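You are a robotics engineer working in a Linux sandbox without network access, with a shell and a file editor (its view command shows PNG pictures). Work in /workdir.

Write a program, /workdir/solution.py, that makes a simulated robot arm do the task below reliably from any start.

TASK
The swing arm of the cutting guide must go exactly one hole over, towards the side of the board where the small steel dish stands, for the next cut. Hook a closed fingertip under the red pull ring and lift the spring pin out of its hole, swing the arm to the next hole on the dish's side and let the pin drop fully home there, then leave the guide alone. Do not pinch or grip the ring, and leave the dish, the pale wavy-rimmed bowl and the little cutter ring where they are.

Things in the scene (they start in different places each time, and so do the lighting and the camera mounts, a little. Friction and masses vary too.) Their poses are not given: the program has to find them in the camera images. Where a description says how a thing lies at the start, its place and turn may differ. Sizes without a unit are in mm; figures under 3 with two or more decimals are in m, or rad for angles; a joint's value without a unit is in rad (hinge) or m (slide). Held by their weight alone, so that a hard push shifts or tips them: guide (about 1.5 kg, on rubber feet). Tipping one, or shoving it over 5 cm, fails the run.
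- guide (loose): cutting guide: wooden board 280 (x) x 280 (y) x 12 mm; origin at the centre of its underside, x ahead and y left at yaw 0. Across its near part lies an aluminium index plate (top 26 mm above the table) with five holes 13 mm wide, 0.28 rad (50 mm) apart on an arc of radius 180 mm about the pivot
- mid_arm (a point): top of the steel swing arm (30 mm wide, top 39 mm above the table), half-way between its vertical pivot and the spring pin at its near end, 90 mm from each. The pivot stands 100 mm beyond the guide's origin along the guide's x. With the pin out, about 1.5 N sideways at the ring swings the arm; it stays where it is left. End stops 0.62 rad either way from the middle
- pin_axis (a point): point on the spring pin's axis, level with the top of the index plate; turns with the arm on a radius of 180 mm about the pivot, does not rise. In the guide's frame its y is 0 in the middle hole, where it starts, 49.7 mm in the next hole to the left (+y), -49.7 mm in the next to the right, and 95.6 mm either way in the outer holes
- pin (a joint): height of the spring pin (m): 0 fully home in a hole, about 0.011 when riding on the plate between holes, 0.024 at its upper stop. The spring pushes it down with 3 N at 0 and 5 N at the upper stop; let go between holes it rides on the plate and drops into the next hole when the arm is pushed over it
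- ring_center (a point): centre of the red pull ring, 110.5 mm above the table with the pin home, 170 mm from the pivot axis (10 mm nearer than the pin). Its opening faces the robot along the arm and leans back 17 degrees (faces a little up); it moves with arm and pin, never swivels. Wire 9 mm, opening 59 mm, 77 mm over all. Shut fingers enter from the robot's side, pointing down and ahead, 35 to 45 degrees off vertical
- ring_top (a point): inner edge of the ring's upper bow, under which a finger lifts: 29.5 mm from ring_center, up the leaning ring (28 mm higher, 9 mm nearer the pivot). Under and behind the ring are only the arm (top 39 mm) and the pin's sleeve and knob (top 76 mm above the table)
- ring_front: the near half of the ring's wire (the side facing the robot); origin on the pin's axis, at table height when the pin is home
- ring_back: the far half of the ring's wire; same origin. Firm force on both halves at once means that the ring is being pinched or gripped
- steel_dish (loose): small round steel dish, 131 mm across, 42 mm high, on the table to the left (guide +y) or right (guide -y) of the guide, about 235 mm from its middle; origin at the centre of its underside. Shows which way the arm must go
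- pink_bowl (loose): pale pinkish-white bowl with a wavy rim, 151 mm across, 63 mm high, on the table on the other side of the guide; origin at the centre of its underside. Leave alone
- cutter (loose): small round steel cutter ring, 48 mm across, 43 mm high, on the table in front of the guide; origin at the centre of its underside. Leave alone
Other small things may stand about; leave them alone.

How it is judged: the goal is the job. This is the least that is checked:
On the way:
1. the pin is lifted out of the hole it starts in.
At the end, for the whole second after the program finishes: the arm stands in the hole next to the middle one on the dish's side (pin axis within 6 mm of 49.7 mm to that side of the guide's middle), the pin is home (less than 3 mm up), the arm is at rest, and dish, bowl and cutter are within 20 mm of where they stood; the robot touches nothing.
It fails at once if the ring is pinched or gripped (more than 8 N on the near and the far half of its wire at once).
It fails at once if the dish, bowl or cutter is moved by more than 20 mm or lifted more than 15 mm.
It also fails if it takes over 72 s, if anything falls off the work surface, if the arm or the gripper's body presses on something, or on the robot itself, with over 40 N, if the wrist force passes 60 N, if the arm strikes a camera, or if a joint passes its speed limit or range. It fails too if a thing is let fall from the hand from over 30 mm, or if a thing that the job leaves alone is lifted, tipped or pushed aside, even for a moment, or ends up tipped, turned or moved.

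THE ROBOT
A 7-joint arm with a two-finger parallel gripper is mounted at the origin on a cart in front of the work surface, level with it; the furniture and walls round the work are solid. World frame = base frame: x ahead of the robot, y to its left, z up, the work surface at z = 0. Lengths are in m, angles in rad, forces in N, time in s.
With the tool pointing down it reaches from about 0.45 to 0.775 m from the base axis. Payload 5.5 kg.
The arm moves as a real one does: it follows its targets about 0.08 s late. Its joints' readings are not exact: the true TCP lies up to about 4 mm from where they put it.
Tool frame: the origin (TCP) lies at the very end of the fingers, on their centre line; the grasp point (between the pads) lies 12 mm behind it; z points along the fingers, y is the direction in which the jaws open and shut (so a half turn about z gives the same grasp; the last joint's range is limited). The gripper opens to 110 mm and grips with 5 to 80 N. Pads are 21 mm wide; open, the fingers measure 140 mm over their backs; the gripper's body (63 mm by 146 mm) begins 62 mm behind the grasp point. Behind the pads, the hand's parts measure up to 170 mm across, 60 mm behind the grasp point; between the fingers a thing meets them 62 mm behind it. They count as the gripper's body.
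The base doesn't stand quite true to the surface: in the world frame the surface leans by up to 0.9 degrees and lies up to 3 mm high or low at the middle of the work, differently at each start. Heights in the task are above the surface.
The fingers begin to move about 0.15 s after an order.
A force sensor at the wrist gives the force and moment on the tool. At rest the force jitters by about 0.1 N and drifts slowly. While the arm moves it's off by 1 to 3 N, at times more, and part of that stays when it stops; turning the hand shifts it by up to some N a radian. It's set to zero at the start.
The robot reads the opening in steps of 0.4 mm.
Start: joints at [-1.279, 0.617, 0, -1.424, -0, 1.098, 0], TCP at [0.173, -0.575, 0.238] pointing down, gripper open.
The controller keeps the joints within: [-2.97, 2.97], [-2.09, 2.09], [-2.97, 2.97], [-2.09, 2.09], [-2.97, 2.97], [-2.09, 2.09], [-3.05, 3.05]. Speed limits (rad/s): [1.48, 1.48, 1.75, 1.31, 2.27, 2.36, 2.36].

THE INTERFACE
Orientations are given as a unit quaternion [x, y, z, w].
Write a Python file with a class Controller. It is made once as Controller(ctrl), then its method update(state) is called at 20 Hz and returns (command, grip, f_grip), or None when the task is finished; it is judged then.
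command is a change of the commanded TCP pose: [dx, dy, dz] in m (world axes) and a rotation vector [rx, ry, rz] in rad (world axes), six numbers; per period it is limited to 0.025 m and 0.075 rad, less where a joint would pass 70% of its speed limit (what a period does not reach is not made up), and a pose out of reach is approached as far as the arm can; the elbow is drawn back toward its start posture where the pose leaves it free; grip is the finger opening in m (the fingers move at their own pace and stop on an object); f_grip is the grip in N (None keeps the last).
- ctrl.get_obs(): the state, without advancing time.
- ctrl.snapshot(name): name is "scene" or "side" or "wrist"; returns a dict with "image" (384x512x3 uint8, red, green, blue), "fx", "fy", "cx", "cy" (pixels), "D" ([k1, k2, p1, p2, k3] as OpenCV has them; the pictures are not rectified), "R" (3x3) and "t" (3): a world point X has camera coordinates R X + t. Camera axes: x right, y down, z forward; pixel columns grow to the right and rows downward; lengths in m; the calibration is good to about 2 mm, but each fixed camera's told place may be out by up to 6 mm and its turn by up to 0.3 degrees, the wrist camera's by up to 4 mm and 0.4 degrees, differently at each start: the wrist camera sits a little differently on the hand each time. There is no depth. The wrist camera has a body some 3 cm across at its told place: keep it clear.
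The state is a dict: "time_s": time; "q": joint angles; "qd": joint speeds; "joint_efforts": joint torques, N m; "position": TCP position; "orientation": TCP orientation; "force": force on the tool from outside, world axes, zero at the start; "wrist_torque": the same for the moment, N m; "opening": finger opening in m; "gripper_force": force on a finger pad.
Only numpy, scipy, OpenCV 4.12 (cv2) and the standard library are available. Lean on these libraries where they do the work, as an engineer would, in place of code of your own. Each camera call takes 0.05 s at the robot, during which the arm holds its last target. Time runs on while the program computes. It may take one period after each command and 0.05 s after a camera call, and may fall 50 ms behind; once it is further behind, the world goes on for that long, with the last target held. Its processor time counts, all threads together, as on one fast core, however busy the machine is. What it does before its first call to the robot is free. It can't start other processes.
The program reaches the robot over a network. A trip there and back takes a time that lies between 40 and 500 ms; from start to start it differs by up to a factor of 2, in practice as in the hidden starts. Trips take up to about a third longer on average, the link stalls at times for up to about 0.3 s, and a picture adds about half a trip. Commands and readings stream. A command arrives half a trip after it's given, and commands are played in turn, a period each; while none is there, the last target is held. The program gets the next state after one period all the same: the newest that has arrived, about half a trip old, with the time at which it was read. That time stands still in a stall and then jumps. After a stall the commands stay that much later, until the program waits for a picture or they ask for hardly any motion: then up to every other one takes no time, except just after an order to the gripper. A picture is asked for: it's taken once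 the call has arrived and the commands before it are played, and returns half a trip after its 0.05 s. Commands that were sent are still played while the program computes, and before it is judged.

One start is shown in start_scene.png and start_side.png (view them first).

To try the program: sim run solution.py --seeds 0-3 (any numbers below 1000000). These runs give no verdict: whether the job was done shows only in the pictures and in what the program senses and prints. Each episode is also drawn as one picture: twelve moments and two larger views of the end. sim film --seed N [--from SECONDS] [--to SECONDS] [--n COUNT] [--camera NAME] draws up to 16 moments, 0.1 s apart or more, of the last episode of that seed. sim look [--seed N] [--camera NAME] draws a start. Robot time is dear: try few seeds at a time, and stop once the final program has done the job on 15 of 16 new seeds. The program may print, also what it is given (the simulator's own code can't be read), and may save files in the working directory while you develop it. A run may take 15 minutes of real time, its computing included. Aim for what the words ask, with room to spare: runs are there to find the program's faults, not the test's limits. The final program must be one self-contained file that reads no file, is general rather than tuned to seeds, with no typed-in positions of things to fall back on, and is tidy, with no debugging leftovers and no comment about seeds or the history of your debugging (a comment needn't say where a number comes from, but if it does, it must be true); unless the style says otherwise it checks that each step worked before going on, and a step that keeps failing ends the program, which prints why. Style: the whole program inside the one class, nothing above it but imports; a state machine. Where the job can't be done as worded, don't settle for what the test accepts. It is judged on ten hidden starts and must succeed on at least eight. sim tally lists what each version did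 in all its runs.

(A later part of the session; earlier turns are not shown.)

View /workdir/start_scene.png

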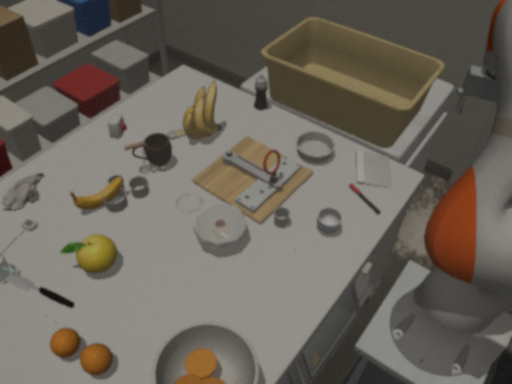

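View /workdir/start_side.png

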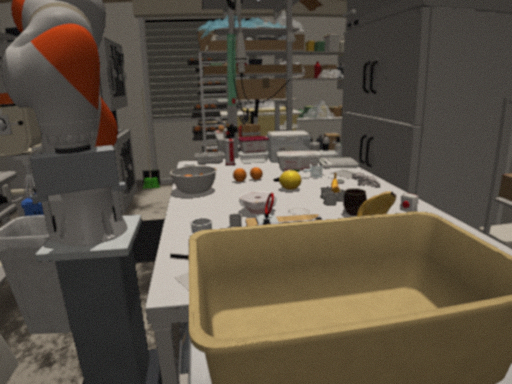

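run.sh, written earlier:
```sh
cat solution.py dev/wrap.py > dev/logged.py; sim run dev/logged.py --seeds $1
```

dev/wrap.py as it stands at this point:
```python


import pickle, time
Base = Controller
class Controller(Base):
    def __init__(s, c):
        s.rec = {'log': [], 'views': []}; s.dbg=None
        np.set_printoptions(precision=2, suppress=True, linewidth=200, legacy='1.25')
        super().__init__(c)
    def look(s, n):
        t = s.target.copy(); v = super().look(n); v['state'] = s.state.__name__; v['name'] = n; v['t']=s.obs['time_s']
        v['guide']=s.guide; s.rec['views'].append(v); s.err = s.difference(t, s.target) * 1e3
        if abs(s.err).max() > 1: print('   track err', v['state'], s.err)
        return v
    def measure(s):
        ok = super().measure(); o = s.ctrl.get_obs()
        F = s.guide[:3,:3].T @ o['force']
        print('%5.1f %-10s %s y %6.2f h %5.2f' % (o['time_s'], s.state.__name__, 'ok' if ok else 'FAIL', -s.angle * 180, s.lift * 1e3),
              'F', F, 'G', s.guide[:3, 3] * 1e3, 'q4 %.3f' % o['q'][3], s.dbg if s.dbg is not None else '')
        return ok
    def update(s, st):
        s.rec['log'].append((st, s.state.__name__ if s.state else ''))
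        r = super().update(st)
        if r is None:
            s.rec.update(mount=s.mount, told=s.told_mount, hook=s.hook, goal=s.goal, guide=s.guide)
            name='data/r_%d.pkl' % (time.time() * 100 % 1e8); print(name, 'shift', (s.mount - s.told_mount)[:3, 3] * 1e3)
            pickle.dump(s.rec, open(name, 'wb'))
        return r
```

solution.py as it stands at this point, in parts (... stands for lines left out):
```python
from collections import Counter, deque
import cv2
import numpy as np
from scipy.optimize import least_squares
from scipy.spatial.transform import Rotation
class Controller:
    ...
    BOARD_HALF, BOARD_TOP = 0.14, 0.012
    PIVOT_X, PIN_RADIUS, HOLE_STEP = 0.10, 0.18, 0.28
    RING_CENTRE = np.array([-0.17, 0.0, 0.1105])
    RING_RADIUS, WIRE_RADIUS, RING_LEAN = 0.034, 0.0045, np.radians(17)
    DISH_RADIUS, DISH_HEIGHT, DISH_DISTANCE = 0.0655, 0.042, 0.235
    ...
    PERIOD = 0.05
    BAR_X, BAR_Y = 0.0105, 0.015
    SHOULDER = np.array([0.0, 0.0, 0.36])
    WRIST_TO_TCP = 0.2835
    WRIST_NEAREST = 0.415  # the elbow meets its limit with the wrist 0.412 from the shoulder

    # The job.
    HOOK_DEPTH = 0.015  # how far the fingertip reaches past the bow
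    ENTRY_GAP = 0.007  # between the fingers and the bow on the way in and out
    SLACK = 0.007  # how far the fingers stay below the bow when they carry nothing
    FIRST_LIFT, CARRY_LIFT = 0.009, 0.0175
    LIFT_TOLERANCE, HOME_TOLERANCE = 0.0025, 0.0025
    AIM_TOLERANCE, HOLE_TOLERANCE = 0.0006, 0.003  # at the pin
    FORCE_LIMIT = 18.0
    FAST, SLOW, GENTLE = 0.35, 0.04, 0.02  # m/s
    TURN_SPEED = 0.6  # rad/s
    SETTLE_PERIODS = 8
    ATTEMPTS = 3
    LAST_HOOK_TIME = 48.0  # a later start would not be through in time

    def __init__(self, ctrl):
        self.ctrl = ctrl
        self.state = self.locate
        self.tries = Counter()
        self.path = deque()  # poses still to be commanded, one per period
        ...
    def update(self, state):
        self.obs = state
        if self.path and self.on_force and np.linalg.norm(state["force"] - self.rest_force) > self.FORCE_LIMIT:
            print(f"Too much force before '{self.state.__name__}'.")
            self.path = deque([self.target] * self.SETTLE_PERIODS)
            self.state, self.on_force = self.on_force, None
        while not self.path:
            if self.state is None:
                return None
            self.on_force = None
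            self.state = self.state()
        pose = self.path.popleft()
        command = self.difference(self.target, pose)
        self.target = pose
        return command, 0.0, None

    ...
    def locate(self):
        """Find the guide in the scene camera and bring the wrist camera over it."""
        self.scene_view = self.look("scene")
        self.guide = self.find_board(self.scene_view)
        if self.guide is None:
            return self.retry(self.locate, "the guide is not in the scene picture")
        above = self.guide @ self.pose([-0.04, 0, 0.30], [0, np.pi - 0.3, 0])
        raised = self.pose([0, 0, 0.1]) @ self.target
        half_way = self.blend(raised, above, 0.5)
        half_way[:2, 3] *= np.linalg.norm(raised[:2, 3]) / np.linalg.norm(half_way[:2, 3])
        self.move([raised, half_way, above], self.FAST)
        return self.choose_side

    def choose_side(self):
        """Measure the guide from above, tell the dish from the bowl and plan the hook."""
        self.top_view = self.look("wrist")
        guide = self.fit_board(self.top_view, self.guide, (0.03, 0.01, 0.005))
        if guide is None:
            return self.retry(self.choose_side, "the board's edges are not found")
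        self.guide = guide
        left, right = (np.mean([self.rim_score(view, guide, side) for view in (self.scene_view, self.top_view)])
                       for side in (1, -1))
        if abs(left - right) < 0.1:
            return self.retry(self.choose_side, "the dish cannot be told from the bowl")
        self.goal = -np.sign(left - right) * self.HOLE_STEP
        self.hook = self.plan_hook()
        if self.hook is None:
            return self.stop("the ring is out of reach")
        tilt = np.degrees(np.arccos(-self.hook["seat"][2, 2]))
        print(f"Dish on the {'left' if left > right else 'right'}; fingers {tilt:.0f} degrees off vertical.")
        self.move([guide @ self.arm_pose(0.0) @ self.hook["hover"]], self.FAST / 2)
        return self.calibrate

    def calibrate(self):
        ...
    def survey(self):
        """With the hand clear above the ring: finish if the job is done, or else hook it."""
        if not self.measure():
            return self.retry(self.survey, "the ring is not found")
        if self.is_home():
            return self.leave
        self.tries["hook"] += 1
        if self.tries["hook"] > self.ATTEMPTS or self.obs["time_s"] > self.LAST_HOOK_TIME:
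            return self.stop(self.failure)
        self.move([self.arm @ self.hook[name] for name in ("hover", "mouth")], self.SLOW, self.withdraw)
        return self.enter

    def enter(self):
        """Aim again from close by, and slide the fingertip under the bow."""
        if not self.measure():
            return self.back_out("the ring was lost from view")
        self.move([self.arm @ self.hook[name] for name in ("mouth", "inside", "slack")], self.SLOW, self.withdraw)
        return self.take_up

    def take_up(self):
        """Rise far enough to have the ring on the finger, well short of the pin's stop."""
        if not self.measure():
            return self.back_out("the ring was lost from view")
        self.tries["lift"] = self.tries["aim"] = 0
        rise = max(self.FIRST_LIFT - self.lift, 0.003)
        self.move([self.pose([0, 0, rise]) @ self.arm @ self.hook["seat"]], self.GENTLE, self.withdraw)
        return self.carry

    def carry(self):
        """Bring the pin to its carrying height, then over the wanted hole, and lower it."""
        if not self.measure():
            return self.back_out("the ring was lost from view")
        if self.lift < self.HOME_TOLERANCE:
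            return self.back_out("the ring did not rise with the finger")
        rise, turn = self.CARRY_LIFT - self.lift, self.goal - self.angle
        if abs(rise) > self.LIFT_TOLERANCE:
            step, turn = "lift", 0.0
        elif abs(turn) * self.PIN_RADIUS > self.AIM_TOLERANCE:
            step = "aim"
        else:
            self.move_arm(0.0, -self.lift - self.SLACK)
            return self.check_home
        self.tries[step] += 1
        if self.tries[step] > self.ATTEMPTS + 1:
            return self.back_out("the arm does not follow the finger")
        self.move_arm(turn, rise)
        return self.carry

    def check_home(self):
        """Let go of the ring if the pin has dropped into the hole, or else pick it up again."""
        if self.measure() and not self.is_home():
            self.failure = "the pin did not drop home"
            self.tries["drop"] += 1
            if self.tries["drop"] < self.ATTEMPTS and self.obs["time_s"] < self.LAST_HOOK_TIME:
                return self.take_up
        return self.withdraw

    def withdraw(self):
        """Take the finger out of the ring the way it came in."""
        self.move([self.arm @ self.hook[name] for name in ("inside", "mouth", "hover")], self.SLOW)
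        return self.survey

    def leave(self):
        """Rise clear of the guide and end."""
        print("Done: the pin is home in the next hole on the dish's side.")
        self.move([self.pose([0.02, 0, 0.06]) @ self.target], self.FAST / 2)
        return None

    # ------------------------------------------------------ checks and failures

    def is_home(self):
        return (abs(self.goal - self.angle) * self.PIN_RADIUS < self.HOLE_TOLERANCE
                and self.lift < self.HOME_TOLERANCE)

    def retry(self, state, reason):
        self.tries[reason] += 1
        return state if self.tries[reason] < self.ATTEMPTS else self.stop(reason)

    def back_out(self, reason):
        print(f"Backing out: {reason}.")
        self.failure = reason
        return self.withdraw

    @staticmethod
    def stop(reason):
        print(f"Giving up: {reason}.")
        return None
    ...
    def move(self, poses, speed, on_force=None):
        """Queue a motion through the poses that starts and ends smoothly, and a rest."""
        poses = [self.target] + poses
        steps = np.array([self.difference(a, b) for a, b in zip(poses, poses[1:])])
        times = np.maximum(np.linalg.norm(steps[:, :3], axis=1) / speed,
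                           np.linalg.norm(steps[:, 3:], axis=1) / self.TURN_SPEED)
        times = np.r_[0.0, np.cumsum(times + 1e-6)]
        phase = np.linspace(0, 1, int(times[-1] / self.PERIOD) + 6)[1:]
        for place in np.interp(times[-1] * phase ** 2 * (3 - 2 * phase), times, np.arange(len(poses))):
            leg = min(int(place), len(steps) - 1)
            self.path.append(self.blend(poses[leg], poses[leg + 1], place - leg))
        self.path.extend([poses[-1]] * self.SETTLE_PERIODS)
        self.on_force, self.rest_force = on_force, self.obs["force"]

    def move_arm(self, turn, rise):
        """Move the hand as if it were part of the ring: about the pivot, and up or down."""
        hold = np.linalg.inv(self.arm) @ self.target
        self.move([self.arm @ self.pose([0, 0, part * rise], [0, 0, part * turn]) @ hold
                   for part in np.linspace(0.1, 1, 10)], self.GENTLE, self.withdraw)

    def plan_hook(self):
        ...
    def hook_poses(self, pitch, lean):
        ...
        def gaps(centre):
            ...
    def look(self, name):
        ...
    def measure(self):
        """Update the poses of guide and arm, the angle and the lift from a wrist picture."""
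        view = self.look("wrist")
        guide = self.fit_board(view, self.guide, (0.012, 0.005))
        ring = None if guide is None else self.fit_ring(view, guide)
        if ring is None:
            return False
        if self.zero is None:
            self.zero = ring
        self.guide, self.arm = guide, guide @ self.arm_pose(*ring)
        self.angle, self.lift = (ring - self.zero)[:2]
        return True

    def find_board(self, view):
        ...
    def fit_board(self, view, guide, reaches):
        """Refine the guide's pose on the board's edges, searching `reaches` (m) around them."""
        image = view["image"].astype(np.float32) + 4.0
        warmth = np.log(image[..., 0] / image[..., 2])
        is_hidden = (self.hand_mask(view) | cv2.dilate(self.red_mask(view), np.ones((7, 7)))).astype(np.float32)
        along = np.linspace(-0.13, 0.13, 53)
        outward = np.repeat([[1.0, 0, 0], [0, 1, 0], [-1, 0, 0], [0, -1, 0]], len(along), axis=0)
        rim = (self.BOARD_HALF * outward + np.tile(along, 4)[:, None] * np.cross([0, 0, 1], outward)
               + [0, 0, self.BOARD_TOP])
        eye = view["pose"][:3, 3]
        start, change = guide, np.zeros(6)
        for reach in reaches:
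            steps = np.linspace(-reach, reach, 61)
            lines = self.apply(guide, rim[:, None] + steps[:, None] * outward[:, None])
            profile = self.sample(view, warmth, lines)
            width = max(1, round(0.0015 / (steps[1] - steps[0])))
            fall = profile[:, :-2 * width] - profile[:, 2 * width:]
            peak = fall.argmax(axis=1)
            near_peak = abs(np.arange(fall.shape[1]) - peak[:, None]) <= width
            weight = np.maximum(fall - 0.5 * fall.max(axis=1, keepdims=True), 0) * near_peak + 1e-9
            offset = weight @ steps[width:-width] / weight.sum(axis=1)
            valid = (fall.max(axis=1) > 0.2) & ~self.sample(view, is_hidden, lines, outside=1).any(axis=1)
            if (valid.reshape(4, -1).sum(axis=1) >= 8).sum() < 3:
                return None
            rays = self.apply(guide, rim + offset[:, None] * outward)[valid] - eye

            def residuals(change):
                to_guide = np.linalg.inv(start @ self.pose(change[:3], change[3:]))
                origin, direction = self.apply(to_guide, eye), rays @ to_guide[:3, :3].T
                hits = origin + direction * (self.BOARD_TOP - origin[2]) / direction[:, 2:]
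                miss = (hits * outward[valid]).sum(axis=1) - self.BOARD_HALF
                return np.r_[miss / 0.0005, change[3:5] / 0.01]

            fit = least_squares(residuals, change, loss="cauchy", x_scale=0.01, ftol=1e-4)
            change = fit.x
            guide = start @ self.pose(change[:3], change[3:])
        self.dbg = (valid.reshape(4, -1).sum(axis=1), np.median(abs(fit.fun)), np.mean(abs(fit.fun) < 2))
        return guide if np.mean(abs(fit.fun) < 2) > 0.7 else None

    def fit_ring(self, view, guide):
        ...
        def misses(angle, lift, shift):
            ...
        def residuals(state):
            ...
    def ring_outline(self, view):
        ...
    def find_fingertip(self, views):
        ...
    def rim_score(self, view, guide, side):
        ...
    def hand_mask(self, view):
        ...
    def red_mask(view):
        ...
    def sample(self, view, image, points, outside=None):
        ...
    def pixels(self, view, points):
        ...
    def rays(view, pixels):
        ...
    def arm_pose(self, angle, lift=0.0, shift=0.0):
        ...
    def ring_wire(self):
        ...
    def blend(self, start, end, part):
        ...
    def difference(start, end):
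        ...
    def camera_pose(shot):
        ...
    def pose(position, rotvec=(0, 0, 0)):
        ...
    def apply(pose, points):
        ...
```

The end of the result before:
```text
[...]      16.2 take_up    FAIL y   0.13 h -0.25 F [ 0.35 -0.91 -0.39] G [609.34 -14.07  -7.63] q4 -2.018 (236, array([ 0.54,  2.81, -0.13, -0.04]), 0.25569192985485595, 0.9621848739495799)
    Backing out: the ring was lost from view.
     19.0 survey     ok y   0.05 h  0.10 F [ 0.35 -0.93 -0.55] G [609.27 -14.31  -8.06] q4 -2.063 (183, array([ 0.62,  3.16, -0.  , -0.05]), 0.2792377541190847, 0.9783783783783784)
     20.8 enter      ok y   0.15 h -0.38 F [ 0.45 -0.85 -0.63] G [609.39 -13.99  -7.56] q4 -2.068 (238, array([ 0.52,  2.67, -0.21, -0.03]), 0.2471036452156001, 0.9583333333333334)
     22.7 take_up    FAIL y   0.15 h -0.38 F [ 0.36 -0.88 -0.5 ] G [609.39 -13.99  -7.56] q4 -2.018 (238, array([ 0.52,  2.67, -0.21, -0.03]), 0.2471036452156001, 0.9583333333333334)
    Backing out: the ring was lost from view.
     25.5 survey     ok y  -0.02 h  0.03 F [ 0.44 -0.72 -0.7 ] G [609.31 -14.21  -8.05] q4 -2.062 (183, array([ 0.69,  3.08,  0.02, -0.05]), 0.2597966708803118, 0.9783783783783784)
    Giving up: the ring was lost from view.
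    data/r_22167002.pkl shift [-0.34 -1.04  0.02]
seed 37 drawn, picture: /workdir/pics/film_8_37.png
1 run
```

```bash
cd /workdir; cat > dev/v.py <<'E'
import sys,pickle,cv2,numpy as np
ims=[]
for f in sys.argv[1:]:
    d=pickle.load(open(f,'rb'))
    for v in [v for v in d['views'] if v['name']=='wrist'][:12]:
        im=v['image'][...,::-1].copy(); cv2.putText(im,v['state'],(5,20),0,.6,(255,0,0),2); ims.append(im)
ims=ims[:20]
while len(ims)%4: ims.append(0*ims[0])
cv2.imwrite('m.png',np.vstack([np.hstack(ims[i:i+4]) for i in range(0,len(ims),4)]))
E
python3 dev/v.py data/r_22161944.pkl data/r_22167002.pkl
python3 -c "
import pickle,numpy as np
np.set_printoptions(precision=2,suppress=True,linewidth=200)
d=pickle.load(open('data/r_22161944.pkl','rb'))
for st,n in d['log'][::2]:
    if 8<st['time_s']<20: print(round(st['time_s'],2),n,st['position']*1e3,st['force'])
"
```

View /workdir/m.png

```text
8.08 take_up [637.84 -41.52 122.37] [ 0.1  -0.07 -0.24]
8.18 take_up [640.87 -41.64 119.03] [ 0.12 -0.51 -0.16]
8.28 take_up [643.78 -41.75 115.82] [ 0.02 -0.36 -0.01]
8.39 take_up [646.78 -41.88 113.37] [ 0.02 -0.39 -1.44]
8.47 take_up [648.6  -41.97 112.54] [-0.53  0.16 -0.56]
8.57 take_up [650.19 -42.04 111.85] [ 0.21 -0.56 -0.41]
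8.68 take_up [650.58 -42.07 111.67] [-0.15 -0.25 -0.28]
8.79 take_up [650.6  -42.07 111.68] [-0.37 -0.33 -0.04]
9.12 carry [650.6  -42.05 111.68] [-0.3  -0.36 -0.16]
9.22 carry [650.59 -41.98 111.69] [-0.28 -0.13 -0.32]
9.31 carry [650.56 -42.06 111.92] [-0.27 -0.17 -0.47]
9.41 carry [650.57 -42.06 112.84] [-0.18 -0.72 -0.12]
9.52 carry [650.58 -42.07 114.53] [-0.22 -0.44 -0.29]
9.62 carry [650.58 -42.08 116.53] [-0.67 -0.88 -0.6 ]
9.71 carry [650.38 -42.12 118.37] [-0.51 -0.69 -4.5 ]
9.81 carry [650.31 -42.14 120.62] [-0.39 -0.67 -4.64]
9.89 carry [650.3  -42.15 122.5 ] [-0.01 -0.72 -4.22]
10.02 carry [650.28 -42.18 125.  ] [-1.02 -0.74 -4.21]
10.12 carry [650.28 -42.19 126.54] [-0.67 -0.28 -4.88]
10.21 carry [650.26 -42.22 127.43] [-0.42 -0.62 -4.77]
10.32 carry [650.28 -42.2  127.77] [-0.34 -0.32 -5.06]
10.39 carry [650.25 -42.23 127.77] [-0.19 -0.59 -5.02]
10.52 carry [650.25 -42.23 127.76] [-0.17 -0.77 -5.1 ]
10.83 carry [650.25 -42.23 127.76] [-0.28 -0.86 -5.09]
10.93 carry [650.24 -42.23 127.83] [-0.27 -0.6  -5.29]
11.02 carry [650.22 -42.19 128.35] [ 0.05 -0.39 -5.27]
11.12 carry [650.23 -42.22 129.86] [ 0.17 -0.21 -5.66]
11.22 carry [650.24 -42.26 131.45] [-0.15 -0.12 -5.51]
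11.32 carry [650.24 -42.29 133.29] [-0.08 -0.7  -5.84]
11.43 carry [650.25 -42.3  135.06] [-0.22 -1.12 -5.93]
11.51 carry [650.25 -42.32 135.93] [-0.34 -0.29 -5.38]
11.63 carry [650.26 -42.32 136.25] [-0.44 -0.72 -5.99]
11.72 carry [650.22 -42.34 136.22] [-0.48 -0.61 -5.89]
12.05 carry [650.22 -42.35 136.21] [-0.26 -0.94 -5.9 ]
12.16 carry [650.22 -42.33 136.21] [-0.29 -0.83 -5.89]
12.25 carry [650.21 -42.25 136.2 ] [-0.36 -0.99 -5.93]
12.33 carry [650.23 -42.03 136.21] [-0.37 -2.33 -5.77]
12.43 carry [650.26 -41.34 136.2 ] [-0.81 -2.16 -6.42]
12.56 carry [650.35 -39.92 136.22] [-1.29 -1.66 -5.54]
12.66 carry [650.44 -38.42 136.23] [-1.29 -2.29 -5.44]
12.76 carry [650.59 -36.64 136.27] [-0.67 -2.02 -5.45]
12.85 carry [650.77 -34.82 136.3 ] [ 0.01 -1.64 -5.5 ]
12.96 carry [651.03 -32.43 136.35] [-1.02 -1.44 -5.78]
13.05 carry [651.28 -30.25 136.37] [-0.5  -1.72 -5.27]
13.15 carry [651.63 -27.77 136.42] [-0.76 -2.22 -5.46]
13.26 carry [652.05 -24.95 136.46] [-0.62 -2.23 -5.32]
13.36 carry [652.51 -22.28 136.52] [-0.92 -1.91 -6.5 ]
13.44 carry [652.92 -20.07 136.55] [-1.37 -1.5  -5.49]
13.55 carry [653.52 -17.16 136.61] [-1.   -2.12 -5.25]
13.64 carry [654.05 -14.75 136.65] [-1.26 -1.79 -5.44]
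13.76 carry [654.76 -11.79 136.71] [-0.7  -1.92 -6.22]
13.85 carry [655.34  -9.54 136.76] [-1.1  -1.98 -6.95]
13.95 carry [655.97  -7.26 136.82] [-0.88 -1.85 -6.09]
14.05 carry [656.56  -5.12 136.84] [-1.13 -1.73 -5.99]
14.16 carry [657.18  -3.07 136.88] [-0.46 -1.62 -5.94]
14.25 carry [657.66  -1.56 136.92] [-0.75 -1.41 -5.81]
14.36 carry [658.15  -0.06 136.96] [-0.54 -1.51 -5.47]
14.45 carry [658.48   0.92 136.98] [-0.54 -1.47 -5.79]
14.55 carry [658.74   1.67 137.  ] [-0.81 -1.8  -6.03]
14.65 carry [658.86   2.07 137.01] [-0.4  -1.85 -5.63]
14.76 carry [658.91   2.13 137.03] [-0.51 -1.76 -5.85]
14.79 carry [658.9    2.12 137.02] [-0.43 -1.64 -5.91]
15.26 carry [658.89   2.11 137.03] [-0.35 -1.54 -5.82]
15.36 carry [658.89   2.11 137.02] [-0.33 -1.58 -5.88]
15.45 carry [658.86   2.   137.2 ] [-0.53 -1.17 -5.82]
15.57 carry [658.76   1.77 137.91] [-0.6   0.33 -5.9 ]
15.68 carry [658.69   1.54 138.57] [-0.21  1.03 -5.93]
15.75 carry [658.67   1.47 138.79] [-0.2   1.35 -5.67]
15.87 carry [658.66   1.52 138.82] [-0.23  1.48 -5.9 ]
15.97 carry [658.66   1.49 138.82] [-0.29  1.38 -5.91]
16.31 carry [658.66   1.49 138.81] [-0.36  1.41 -5.8 ]
16.4 carry [658.65   1.41 138.81] [-0.19  1.45 -5.66]
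16.51 carry [658.55   1.16 138.81] [-0.12  0.98 -6.08]
16.61 carry [658.46   0.85 138.81] [-0.12  1.3  -5.9 ]
16.69 carry [658.42   0.77 138.81] [-0.2   1.44 -5.77]
16.81 carry [658.42   0.81 138.8 ] [-0.25  1.54 -5.72]
17.14 check_home [658.41   0.79 138.79] [-0.23  1.3  -5.87]
17.23 check_home [658.42   0.79 138.79] [-0.33  1.43 -5.87]
17.32 check_home [658.43   0.79 138.6 ] [-0.39  1.36 -5.75]
17.43 check_home [658.42   0.74 137.85] [-0.4   1.29 -5.98]
17.52 check_home [658.41   0.78 136.84] [-0.13  1.75 -5.66]
17.63 check_home [658.42   0.81 135.05] [-0.82  1.11 -5.4 ]
17.73 check_home [658.41   0.84 133.22] [-0.58  1.24 -5.36]
17.83 check_home [658.4    0.87 130.78] [-0.17  1.33 -5.3 ]
17.93 check_home [658.4    0.89 128.57] [-0.54  1.4  -4.91]
18.02 check_home [658.39   0.92 126.09] [ 0.33  0.71 -4.59]
18.13 check_home [658.39   0.96 123.44] [ 0.35  0.91 -4.07]
18.23 check_home [658.38   0.99 121.13] [-0.27  0.72 -4.64]
18.32 check_home [658.41   1.02 119.23] [-1.02  0.93 -0.38]
18.43 check_home [658.57   0.95 117.62] [-0.17 -0.46  0.29]
18.53 check_home [658.58   0.96 116.15] [-0.   -0.18  0.12]
18.64 check_home [658.57   0.97 115.24] [-0.08 -0.39  0.05]
18.74 check_home [658.57   1.   114.98] [-0.26 -0.08  0.2 ]
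18.83 check_home [658.58   1.02 114.98] [-0.28  0.03  0.19]
18.94 check_home [658.59   0.98 114.98] [-0.2  -0.12  0.16]
19.24 survey [658.59   1.   114.98] [-0.2  -0.11  0.15]
19.36 survey [658.51   1.   114.99] [-0.19 -0.16  0.24]
19.45 survey [657.89   1.21 114.94] [-0.16 -0.42  0.2 ]
19.56 survey [656.14   1.86 114.79] [ 0.47 -0.8  -0.1 ]
19.66 survey [653.85   2.76 115.15] [ 0.69  0.33 -0.85]
19.74 survey [652.06   3.39 117.05] [ 0.06  0.04 -0.85]
19.84 survey [649.58   4.18 119.99] [-0.16 -0.35 -1.19]
19.93 survey [647.02   5.02 122.99] [-0.44 -0.71 -0.9 ]
```

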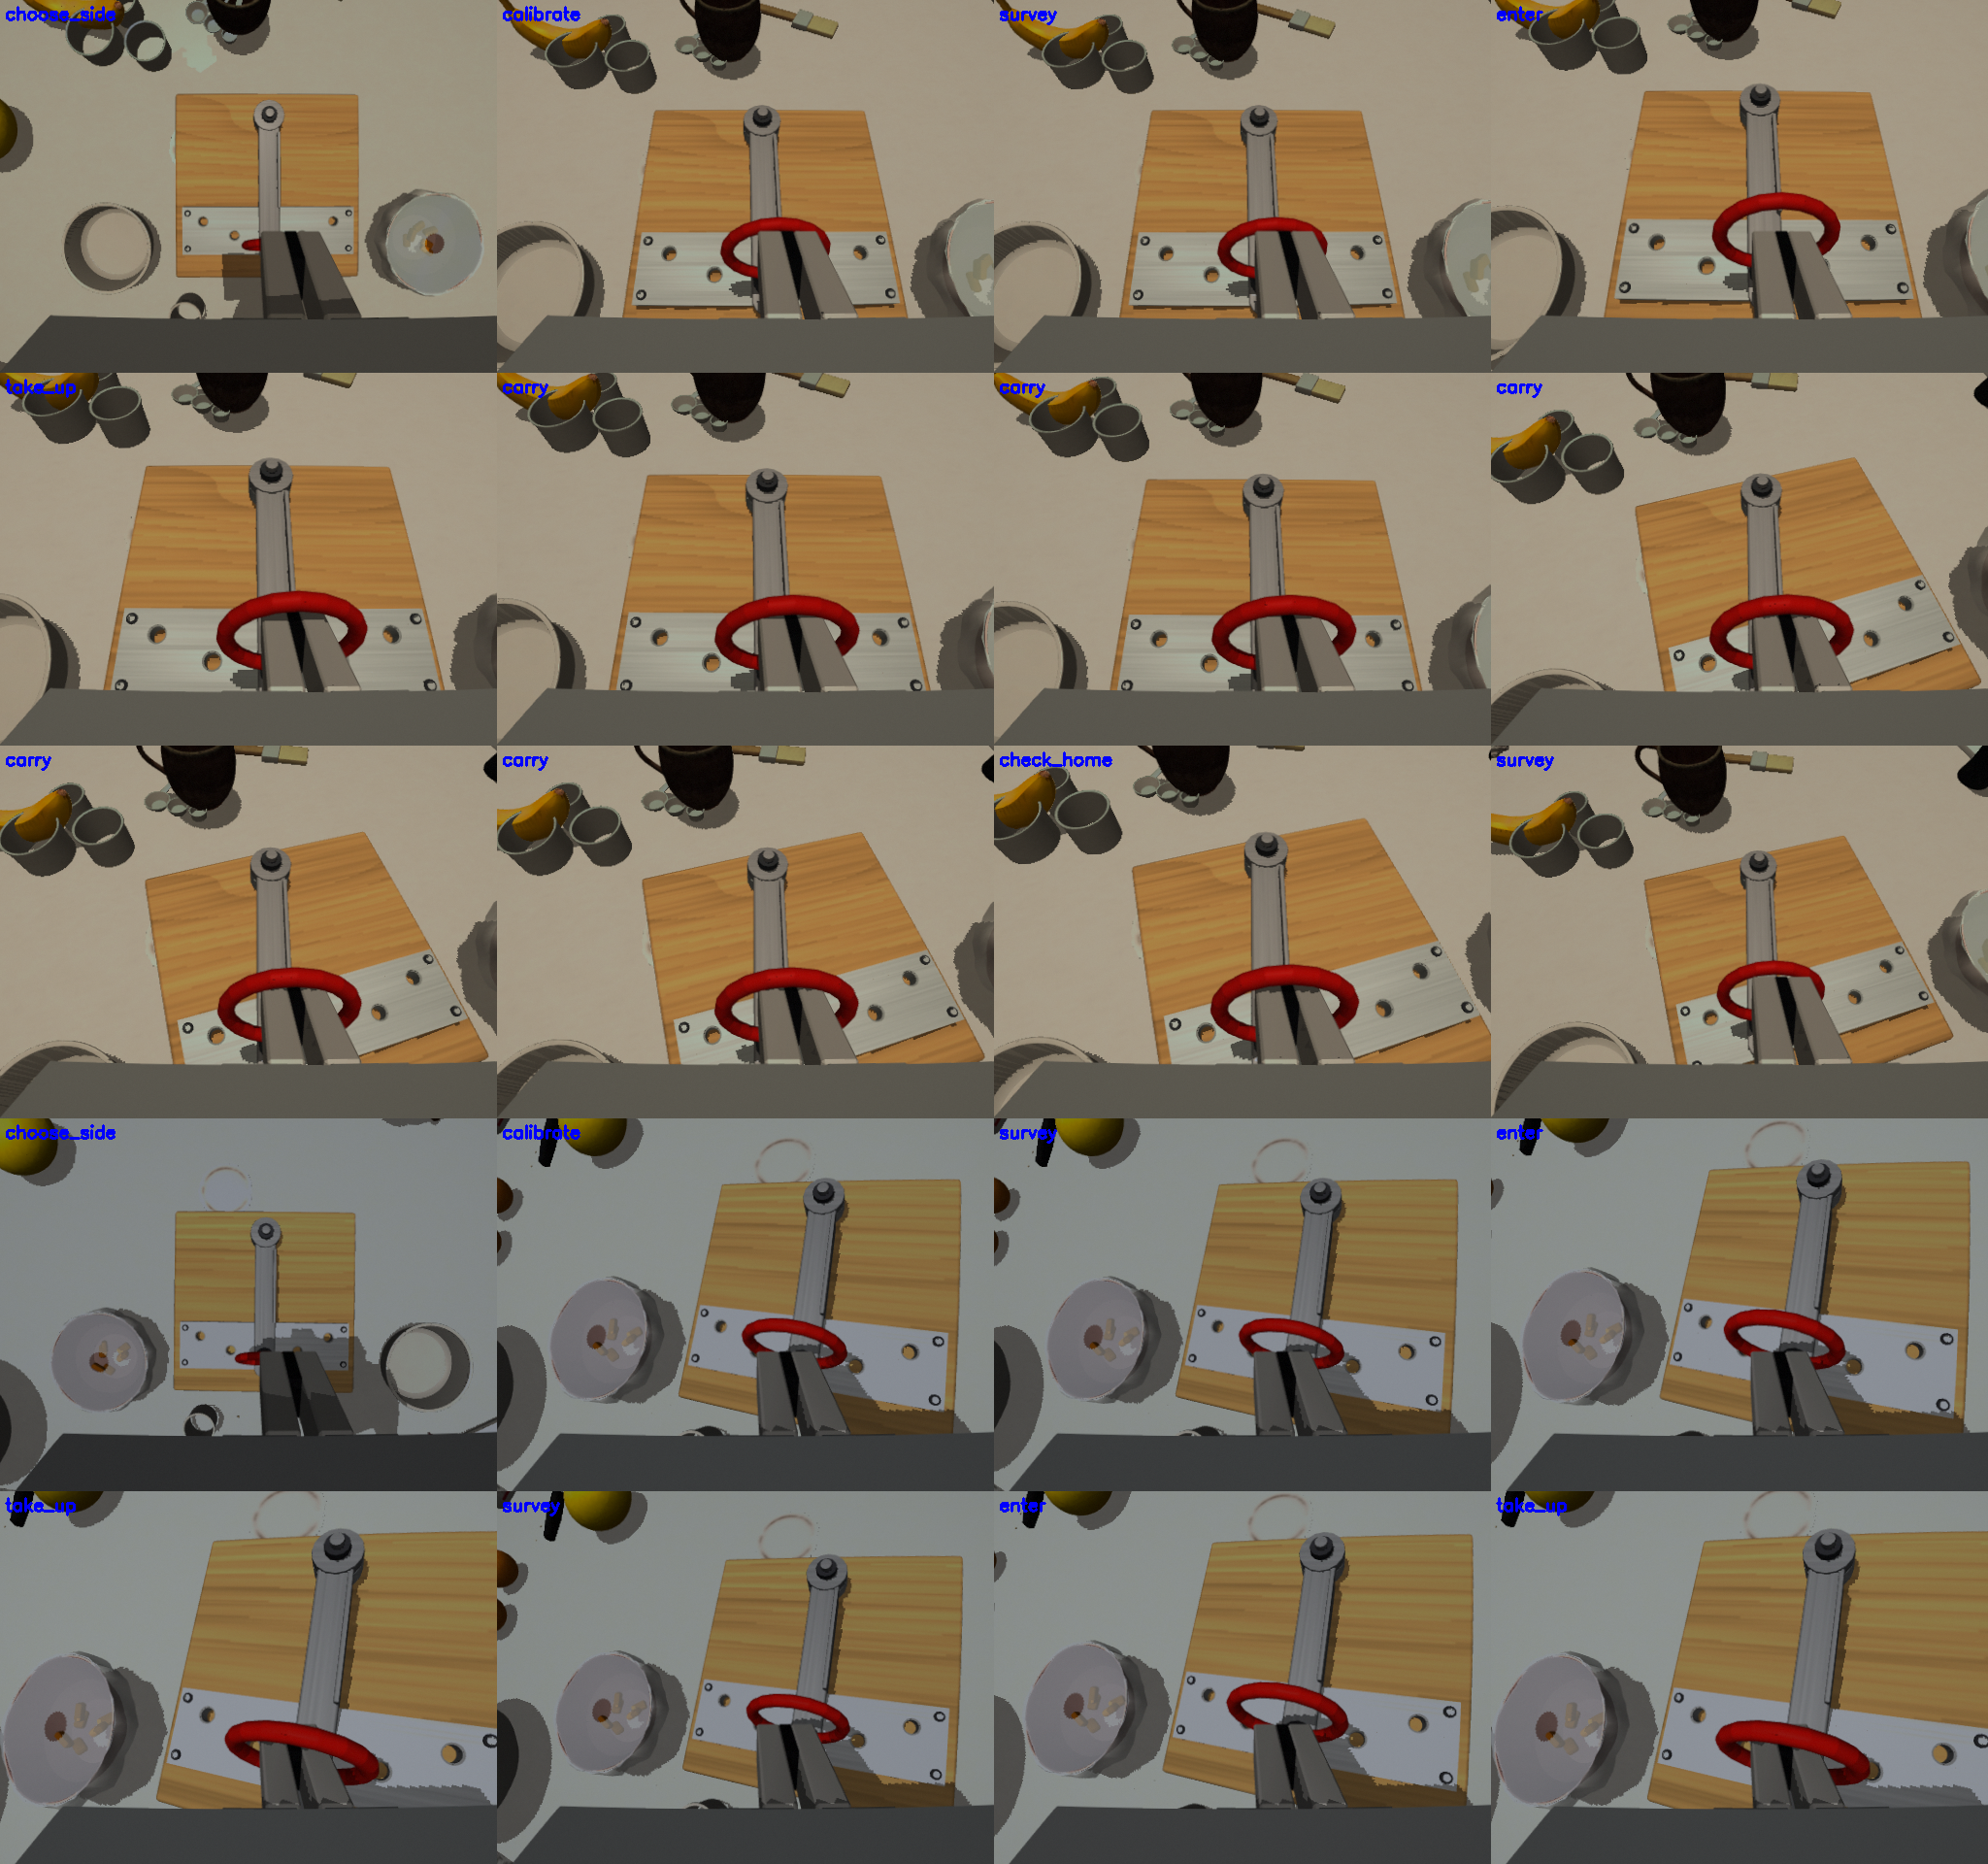

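```bash
cd /workdir; cat > dev/edit2.py <<'E'
s=open('solution.py').read()
def rep(a,b):
    global s
    assert s.count(a)==1,a
    s=s.replace(a,b)
rep('''        half_way = self.blend(raised, above, 0.5)
        half_way[:2, 3] *= np.linalg.norm(raised[:2, 3]) / np.linalg.norm(half_way[:2, 3])
        self.move([raised, half_way, above], self.FAST)
''','''        # Swing round the base at height instead of cutting the corner.
        arc = [self.blend(raised, above, part) for part in np.linspace(0, 1, 21)]
        for pose, radius in zip(arc, np.linspace(np.hypot(*raised[:2, 3]), np.hypot(*above[:2, 3]), len(arc))):
            pose[:2, 3] *= radius / np.hypot(*pose[:2, 3])
        self.move([raised], self.FAST / 2)
        self.move(arc, self.FAST)
''')
rep("FAST, SLOW, GENTLE = 0.35, 0.04, 0.02","FAST, SLOW, GENTLE = 0.25, 0.03, 0.02")
rep("TURN_SPEED = 0.6","TURN_SPEED = 0.4")
rep("poses = [self.target] + poses","poses = [self.path[-1] if self.path else self.target] + poses")
rep("(0.03, 0.01, 0.005))","(0.03, 0.01, 0.005), 0.02)")
rep("(0.012, 0.005))","(0.012, 0.005), 0.0005)")
rep('''reaches):
        """Refine the guide's pose on the board's edges, searching `reaches` (m) around them."""''','''reaches, doubt):
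        """Refine the guide's pose on the board's edges, searching `reaches` (m) around them.

        `doubt` (m) is how well its height is known already; this settles the fit
        in close views that show only two of the edges.
        """''')
rep('''            if (valid.reshape(4, -1).sum(axis=1) >= 8).sum() < 3:
''','''            # Both directions must be seen: a far or near edge, and a left or right one.
            if valid.reshape(2, 2, -1).sum(axis=(0, 2)).min() < 12:
''')
rep("np.r_[miss / 0.0005, change[3:5] / 0.01]","np.r_[miss / 0.0005, change[2] / doubt, change[3:5] * self.BOARD_HALF / doubt]")
a=s.index("    def take_up("); b=s.index("    def withdraw(")
s=s[:a]+'''    def take_up(self):
        """Rise far enough to have the ring on the finger, well short of the pin's stop."""
        if not self.measure():
            return self.back_out("the ring was lost from view", self.withdraw)
        self.tries["lift"] = self.tries["aim"] = 0
        rise = max(self.FIRST_LIFT - self.lift, 0.003)
        self.move([self.pose([0, 0, rise]) @ self.arm @ self.hook["seat"]], self.GENTLE, self.set_down)
        return self.carry

    def carry(self):
        """Bring the pin to its carrying height, then over the wanted hole, and start it in."""
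        if not self.measure():
            return self.back_out("the ring was lost from view", self.set_down)
        if self.lift < self.HOME_TOLERANCE:
            return self.back_out("the ring did not rise with the finger", self.set_down)
        rise = self.CARRY_LIFT - self.lift
        turn = self.goal + self.AIM_OFFSETS[self.tries["miss"]] / self.PIN_RADIUS - self.angle
        if abs(rise) > self.LIFT_TOLERANCE:
            step, turn = "lift", 0.0
        elif abs(turn) * self.PIN_RADIUS > self.AIM_TOLERANCE:
            step = "aim"
        else:
            self.move_arm(0.0, self.STARTED_LIFT - self.lift)
            return self.lower
        self.tries[step] += 1
        if self.tries[step] > self.CORRECTIONS:
            return self.back_out("the arm does not follow the finger", self.set_down)
        self.move_arm(turn, rise)
        return self.carry

    def lower(self):
        """If the pin has found the hole, let it down all the way; if not, aim beside the last try."""
        if not self.measure():
            return self.back_out("the ring was lost from view", self.set_down)
        if self.lift < (self.STARTED_LIFT + self.RIDING_LIFT) / 2:
            self.move_arm(0.0, -self.STARTED_LIFT - self.SLACK)
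            return self.check_home
        if self.tries["miss"] + 1 == len(self.AIM_OFFSETS) or self.obs["time_s"] > self.LAST_TRY_TIME:
            return self.back_out("the pin does not find the hole", self.withdraw)
        print("The pin rests on the plate; aiming again.")
        self.tries["miss"] += 1
        return self.take_up

    def check_home(self):
        """Let go of the ring; the survey that follows hooks it again if the pin is not home."""
        if self.measure() and self.is_home():
            return self.withdraw
        return self.back_out("the pin was not seen fully home", self.withdraw)

    def set_down(self):
        """After a fault while carrying: take the ring's weight off the finger where it is."""
        in_guide = np.linalg.inv(self.guide) @ self.target @ np.linalg.inv(self.hook["seat"])
        in_guide[2, 3] = self.zero[1]
        self.arm = self.guide @ in_guide
        self.move([self.arm @ self.hook["seat"]], self.GENTLE)
        return self.let_go

    def let_go(self):
        """See where the ring came to rest, which may be on the plate, before leaving it."""
        self.measure()
        return self.withdraw

'''+s[b:]
rep('''            return self.back_out("the ring was lost from view")
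        self.move([self.arm @ self.hook[name] for name in ("mouth"''','''            return self.back_out("the ring was lost from view", self.rise)
        self.move([self.arm @ self.hook[name] for name in ("mouth"''')
rep('''("hover", "mouth")], self.SLOW, self.withdraw)''','''("hover", "mouth")], self.SLOW, self.rise)''')
rep('''("mouth", "inside", "slack")], self.SLOW, self.withdraw)''','''("mouth", "inside", "slack")], self.SLOW, self.rise)''')
rep('''        self.move([self.arm @ self.hook[name] for name in ("inside", "mouth", "hover")], self.SLOW)
        return self.survey
''','''        self.move([self.arm @ self.hook["inside"]], self.SLOW)
        return self.rise

    def rise(self):
        """Draw the fingers back along their length and up to where the ring is in full view."""
        self.move([self.arm @ self.hook[name] for name in ("mouth", "hover")], self.SLOW)
        return self.survey
''')
rep("self.pose([0.02, 0, 0.06])","self.pose([0, 0, 0.06])")
rep('''    def back_out(self, reason):
        print(f"Backing out: {reason}.")
        self.failure = reason
        return self.withdraw''','''    def back_out(self, reason, state):
        print(f"Backing out: {reason}.")
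        self.failure = reason
        return state''')
rep("np.linspace(0.1, 1, 10)], self.GENTLE, self.withdraw)","np.linspace(0.1, 1, 10)], self.GENTLE, self.set_down)")
rep('''            print(f"Too much force before '{self.state.__name__}'.")
            self.path = deque([self.target] * self.SETTLE_PERIODS)
            self.state, self.on_force = self.on_force, None
''','''            self.path = deque([self.target] * self.SETTLE_PERIODS)
            self.state = self.back_out("the hand met too much force", self.on_force)
            self.on_force = None
''')
rep("    FIRST_LIFT, CARRY_LIFT = 0.009, 0.0175\n","""    FIRST_LIFT, CARRY_LIFT, STARTED_LIFT, RIDING_LIFT = 0.009, 0.0175, 0.004, 0.011
    AIM_OFFSETS = (0.0, 0.0015, -0.0015)  # tried in turn while the pin misses the hole
""")
rep("    ATTEMPTS = 3\n    LAST_HOOK_TIME = 48.0  # a later start would not be through in time","    ATTEMPTS, CORRECTIONS = 3, 5\n    LAST_HOOK_TIME, LAST_TRY_TIME = 42.0, 50.0  # later ones would not be through in time")
rep("FORCE_LIMIT = 18.0","FORCE_LIMIT = 12.0")
open('solution.py','w').write(s)
E
python3 dev/edit2.py
cat > dev/replay.py <<'E'
import sys; sys.path.insert(0,'.')
import pickle,numpy as np
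from solution import Controller as C
from scipy.spatial.transform import Rotation as Rot
np.set_printoptions(precision=2,suppress=True,linewidth=200,legacy='1.25')
for f in sys.argv[1:]:
    d=pickle.load(open(f,'rb')); c=C.__new__(C); c.zero=None; V=d['views']
    v=[v for v in V if v['state']=='choose_side'][0]; c.guide=c.fit_board(v,v['guide'],(.03,.01,.005),.02); print(f)
    for v in V:
        if v['state'] in('locate','choose_side','calibrate'): continue
        c.look=lambda n:v; ok=c.measure(); G=c.guide
        print('%-10s %s y %6.2f h %5.2f'%(v['state'],ok,-c.angle*180,c.lift*1e3),G[:3,3]*1e3,Rot.from_matrix(G[:3,:3]).as_rotvec(degrees=True),getattr(c,'dbg',''))
E
python3 dev/replay.py data/r_*; sh dev/run.sh 37; sh dev/run.sh 12
```

```text
data/r_22161944.pkl
survey     True y  -0.00 h  0.00 [712.85 -43.36  -2.3 ] [ 0.75  0.2  -3.24] (157, array([ 0.86,  2.76, -0.75, -0.01]), 0.2742156077788288, 0.9811320754716981)
enter      True y   0.22 h -0.10 [713.02 -43.37  -2.  ] [ 0.82  0.21 -3.23] (268, array([ 0.65,  2.66, -0.9 , -0.02]), 0.29639059875191, 0.9740740740740741)
take_up    True y   0.24 h -0.47 [712.77 -43.42  -1.6 ] [ 0.82  0.2  -3.22] (250, array([ 0.62,  2.29, -0.68,  0.03]), 0.25147399231723166, 0.9841269841269841)
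carry      True y   0.15 h  8.92 [713.02 -43.37  -1.77] [ 0.8   0.23 -3.23] (228, array([ 0.72, 11.68, -0.93,  0.02]), 0.2599499891010463, 0.991304347826087)
carry      True y   0.01 h 17.20 [713.05 -43.37  -1.85] [ 0.77  0.22 -3.26] (226, array([ 0.85, 19.96, -0.94,  0.03]), 0.24453558005346981, 0.9912280701754386)
carry      True y  51.39 h 16.06 [712.52 -44.98  -0.93] [ 0.76  0.26 -3.28] (230, array([-50.52,  18.82,  -0.68,   0.04]), 0.2421538777241259, 0.9870689655172413)
carry      True y  51.30 h 17.56 [712.52 -45.01  -0.94] [ 0.74  0.29 -3.28] (223, array([-50.44,  20.32,  -0.72,   0.01]), 0.28263108117875846, 0.9866666666666667)
carry      True y  50.50 h 17.30 [712.52 -45.02  -0.85] [ 0.77  0.34 -3.28] (224, array([-49.63,  20.07,  -0.85,   0.01]), 0.26930389769791147, 0.9867256637168141)
check_home True y  50.33 h -0.94 [712.44 -44.89  -1.08] [ 0.7   0.22 -3.3 ] (242, array([-49.47,   1.82,  -0.49,   0.03]), 0.27129526638642243, 0.9836065573770492)
survey     True y  50.44 h -1.34 [712.33 -45.17  -1.06] [ 0.73  0.26 -3.28] (157, array([-49.57,   1.42,  -0.41,  -0.03]), 0.2570433494864964, 0.9811320754716981)
data/r_22167002.pkl
survey     True y  -0.00 h  0.00 [609.19 -14.23  -8.08] [-0.7   0.11  4.55] (190, array([ 0.71,  3.03, -0.03, -0.05]), 0.29823307780728414, 0.9791666666666666)
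enter      True y   0.12 h -0.21 [609.28 -14.04  -7.66] [-0.64  0.12  4.56] (236, array([ 0.59,  2.82, -0.13, -0.03]), 0.2523518898463829, 0.9537815126050421)
take_up    True y  -0.20 h -0.36 [609.36 -13.86  -7.66] [-0.67  0.14  4.56] (169, array([ 0.91,  2.67, -0.46,  0.04]), 0.2861302821695277, 0.9766081871345029)
survey     True y   0.05 h -0.06 [609.24 -14.24  -8.09] [-0.7   0.1   4.56] (184, array([ 0.66,  2.97,  0.02, -0.05]), 0.30032903583322323, 0.967741935483871)
enter      True y   0.15 h -0.21 [609.34 -14.06  -7.63] [-0.63  0.1   4.57] (236, array([ 0.56,  2.82, -0.12, -0.04]), 0.260369024425424, 0.9621848739495799)
take_up    True y  -0.10 h -0.38 [609.36 -13.89  -7.63] [-0.66  0.12  4.56] (170, array([ 0.81,  2.65, -0.38,  0.04]), 0.2897952106418229, 0.9709302325581395)
survey     True y   0.10 h  0.09 [609.28 -14.32  -8.05] [-0.68  0.1   4.55] (183, array([ 0.61,  3.12, -0.02, -0.05]), 0.28180750373973423, 0.9783783783783784)
enter      True y   0.18 h -0.33 [609.39 -13.98  -7.58] [-0.64  0.12  4.58] (238, array([ 0.52,  2.7 , -0.21, -0.03]), 0.25131565822955626, 0.9583333333333334)
take_up    True y  -0.01 h -0.44 [609.38 -13.93  -7.58] [-0.64  0.12  4.56] (169, array([ 0.72,  2.59, -0.38,  0.04]), 0.29813000485151525, 0.9649122807017544)
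survey     True y   0.05 h  0.01 [609.31 -14.22  -8.03] [-0.7   0.09  4.56] (183, array([ 0.66,  3.04, -0.01, -0.05]), 0.25477090392711016, 0.9783783783783784)
seed 37: ran (30.07 s, 0.18 s of it while the program computed)
  peaks (forces smoothed over 0.04 s; joint_speed as a share of its limit): {'wrist_N': 6.44, 'joint_speed': 0.54}
  printed:
    Dish on the right; fingers 36 degrees off vertical.
      8.6 survey     ok y  -0.00 h  0.00 F [ 0.52 -0.84 -0.46] G [609.12 -14.2   -8.17] q4 -2.067 (191, array([ 0.58,  3.01,  0.01, -0.03]), 0.27270775900924316, 0.9740932642487047)
     10.8 enter      ok y   0.04 h -0.15 F [ 0.6  -1.12 -0.45] G [609.24 -14.    -7.68] q4 -2.069 (236, array([ 0.54,  2.86, -0.13, -0.04]), 0.25656523790513047, 0.957983193277311)
     13.1 take_up    ok y  -0.28 h -0.27 F [ 0.38 -0.8  -0.6 ] G [609.36 -13.81  -7.67] q4 -2.018 (172, array([ 0.86,  2.74, -0.48,  0.04]), 0.2624175159625708, 0.9540229885057471)
     14.8 carry      ok y   0.08 h  4.60 F [ 0.21 -1.64 -4.98] G [609.26 -14.15  -7.67] q4 -2.020 (132, array([ 0.51,  7.61, -0.21,  0.02]), 0.28613924220537157, 0.9925373134328358)
     16.3 carry      ok y   0.12 h 17.21 F [ 0.12 -1.89 -6.1 ] G [609.15 -14.33  -7.66] q4 -2.020 (133, array([ 0.46, 20.21, -0.12,  0.01]), 0.22495348942334997, 0.9851851851851852)
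     19.5 carry      ok y -49.78 h 15.84 F [-1.72  0.09 -6.01] G [609.   -13.84  -7.47] q4 -1.826 (132, array([50.36, 18.85, -1.06,  0.02]), 0.29735730216287964, 0.9776119402985075)
     20.5 carry      ok y -50.60 h 17.87 F [-1.97  0.   -6.25] G [608.87 -13.84  -7.58] q4 -1.823 (132, array([51.18, 20.88, -0.97,  0.  ]), 0.3043537210394982, 0.9776119402985075)
     22.0 lower      ok y -50.43 h  3.94 F [-2.27 -0.11 -4.97] G [608.94 -13.73  -7.47] q4 -1.823 (130, array([51.01,  6.95, -1.08,  0.02]), 0.30519378286572185, 0.9772727272727273)
     23.5 check_home ok y -50.26 h -1.09 F [ 0.73 -0.96 -0.54] G [608.79 -13.79  -7.65] q4 -1.822 (142, array([50.84,  1.92, -0.6 ,  0.05]), 0.25468013350886365, 0.9861111111111112)
     27.5 survey     ok y -50.37 h -1.62 F [ 0.74 -1.13 -0.61] G [608.5  -13.9   -8.06] q4 -1.843 (185, array([50.95,  1.39, -0.48,  0.01]), 0.2837730590422697, 0.9625668449197861)
    Done: the pin is home in the next hole on the dish's side.
    data/r_22179560.pkl shift [-0.34 -0.98  0.02]
seed 37 drawn, picture: /workdir/pics/film_9_37.png
1 run
seed 12: ran (29.21 s, 0.19 s of it while the program computed)
  peaks (forces smoothed over 0.04 s; joint_speed as a share of its limit): {'wrist_N': 7.14, 'joint_speed': 0.47}
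  printed:
    Dish on the right; fingers 36 degrees off vertical.
      8.5 survey     ok y  -0.00 h  0.00 F [ 0.05 -0.24  0.43] G [624.82   6.16  -0.89] q4 -1.903 (234, array([ 0.14,  3.01, -0.22, -0.05]), 0.33110702832975525, 0.8771186440677966)
     10.7 enter      ok y  -0.22 h -0.48 F [ 0.16 -0.12  0.11] G [624.74   6.17  -0.51] q4 -1.909 (246, array([ 0.36,  2.53, -0.45, -0.04]), 0.2935965334990738, 0.8991935483870968)
     13.2 take_up    ok y  -0.33 h -1.02 F [-0.29  0.06  0.2 ] G [624.48   6.01  -0.5 ] q4 -1.872 (105, array([ 0.47,  1.98, -0.75,  0.11]), 0.25900328237865095, 0.9252336448598131)
     14.9 carry      ok y  -0.16 h  9.18 F [-1.92 -0.29 -4.69] G [624.44   6.08  -0.54] q4 -1.875 (108, array([ 0.29, 12.19, -0.37,  0.07]), 0.2037820368232651, 0.9090909090909091)
     16.1 carry      ok y  -0.23 h 17.14 F [-2.   -0.22 -5.4 ] G [624.47   6.08  -0.59] q4 -1.875 (110, array([ 0.36, 20.15, -0.5 ,  0.06]), 0.26620255131632026, 0.9017857142857143)
     19.3 carry      ok y -50.36 h 18.15 F [-3.37  0.66 -5.27] G [624.01   6.75  -1.18] q4 -2.015 (113, array([50.5 , 21.15, -0.59,  0.07]), 0.3082519095699636, 0.8869565217391304)
     20.9 lower      ok y -50.35 h  4.20 F [-3.71  0.14 -3.99] G [624.04   6.57  -1.17] q4 -2.014 (101, array([50.49,  7.2 , -0.65,  0.09]), 0.38318258216803, 0.9029126213592233)
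     22.4 check_home ok y -50.43 h -0.37 F [ 0.01 -0.03  0.35] G [623.91   6.42  -1.17] q4 -2.013 (112, array([50.56,  2.64, -0.65,  0.12]), 0.3662893285391673, 0.9210526315789473)
     26.7 survey     ok y -49.57 h -0.09 F [ 0.25 -0.24  0.29] G [624.01   6.4   -1.42] q4 -2.069 (227, array([49.7 ,  2.91, -0.34, -0.02]), 0.38581236484690234, 0.8558951965065502)
    Done: the pin is home in the next hole on the dish's side.
    data/r_22185256.pkl shift [-0.24  0.7   0.23]
seed 12 drawn, picture: /workdir/pics/film_10_12.png
1 run
```

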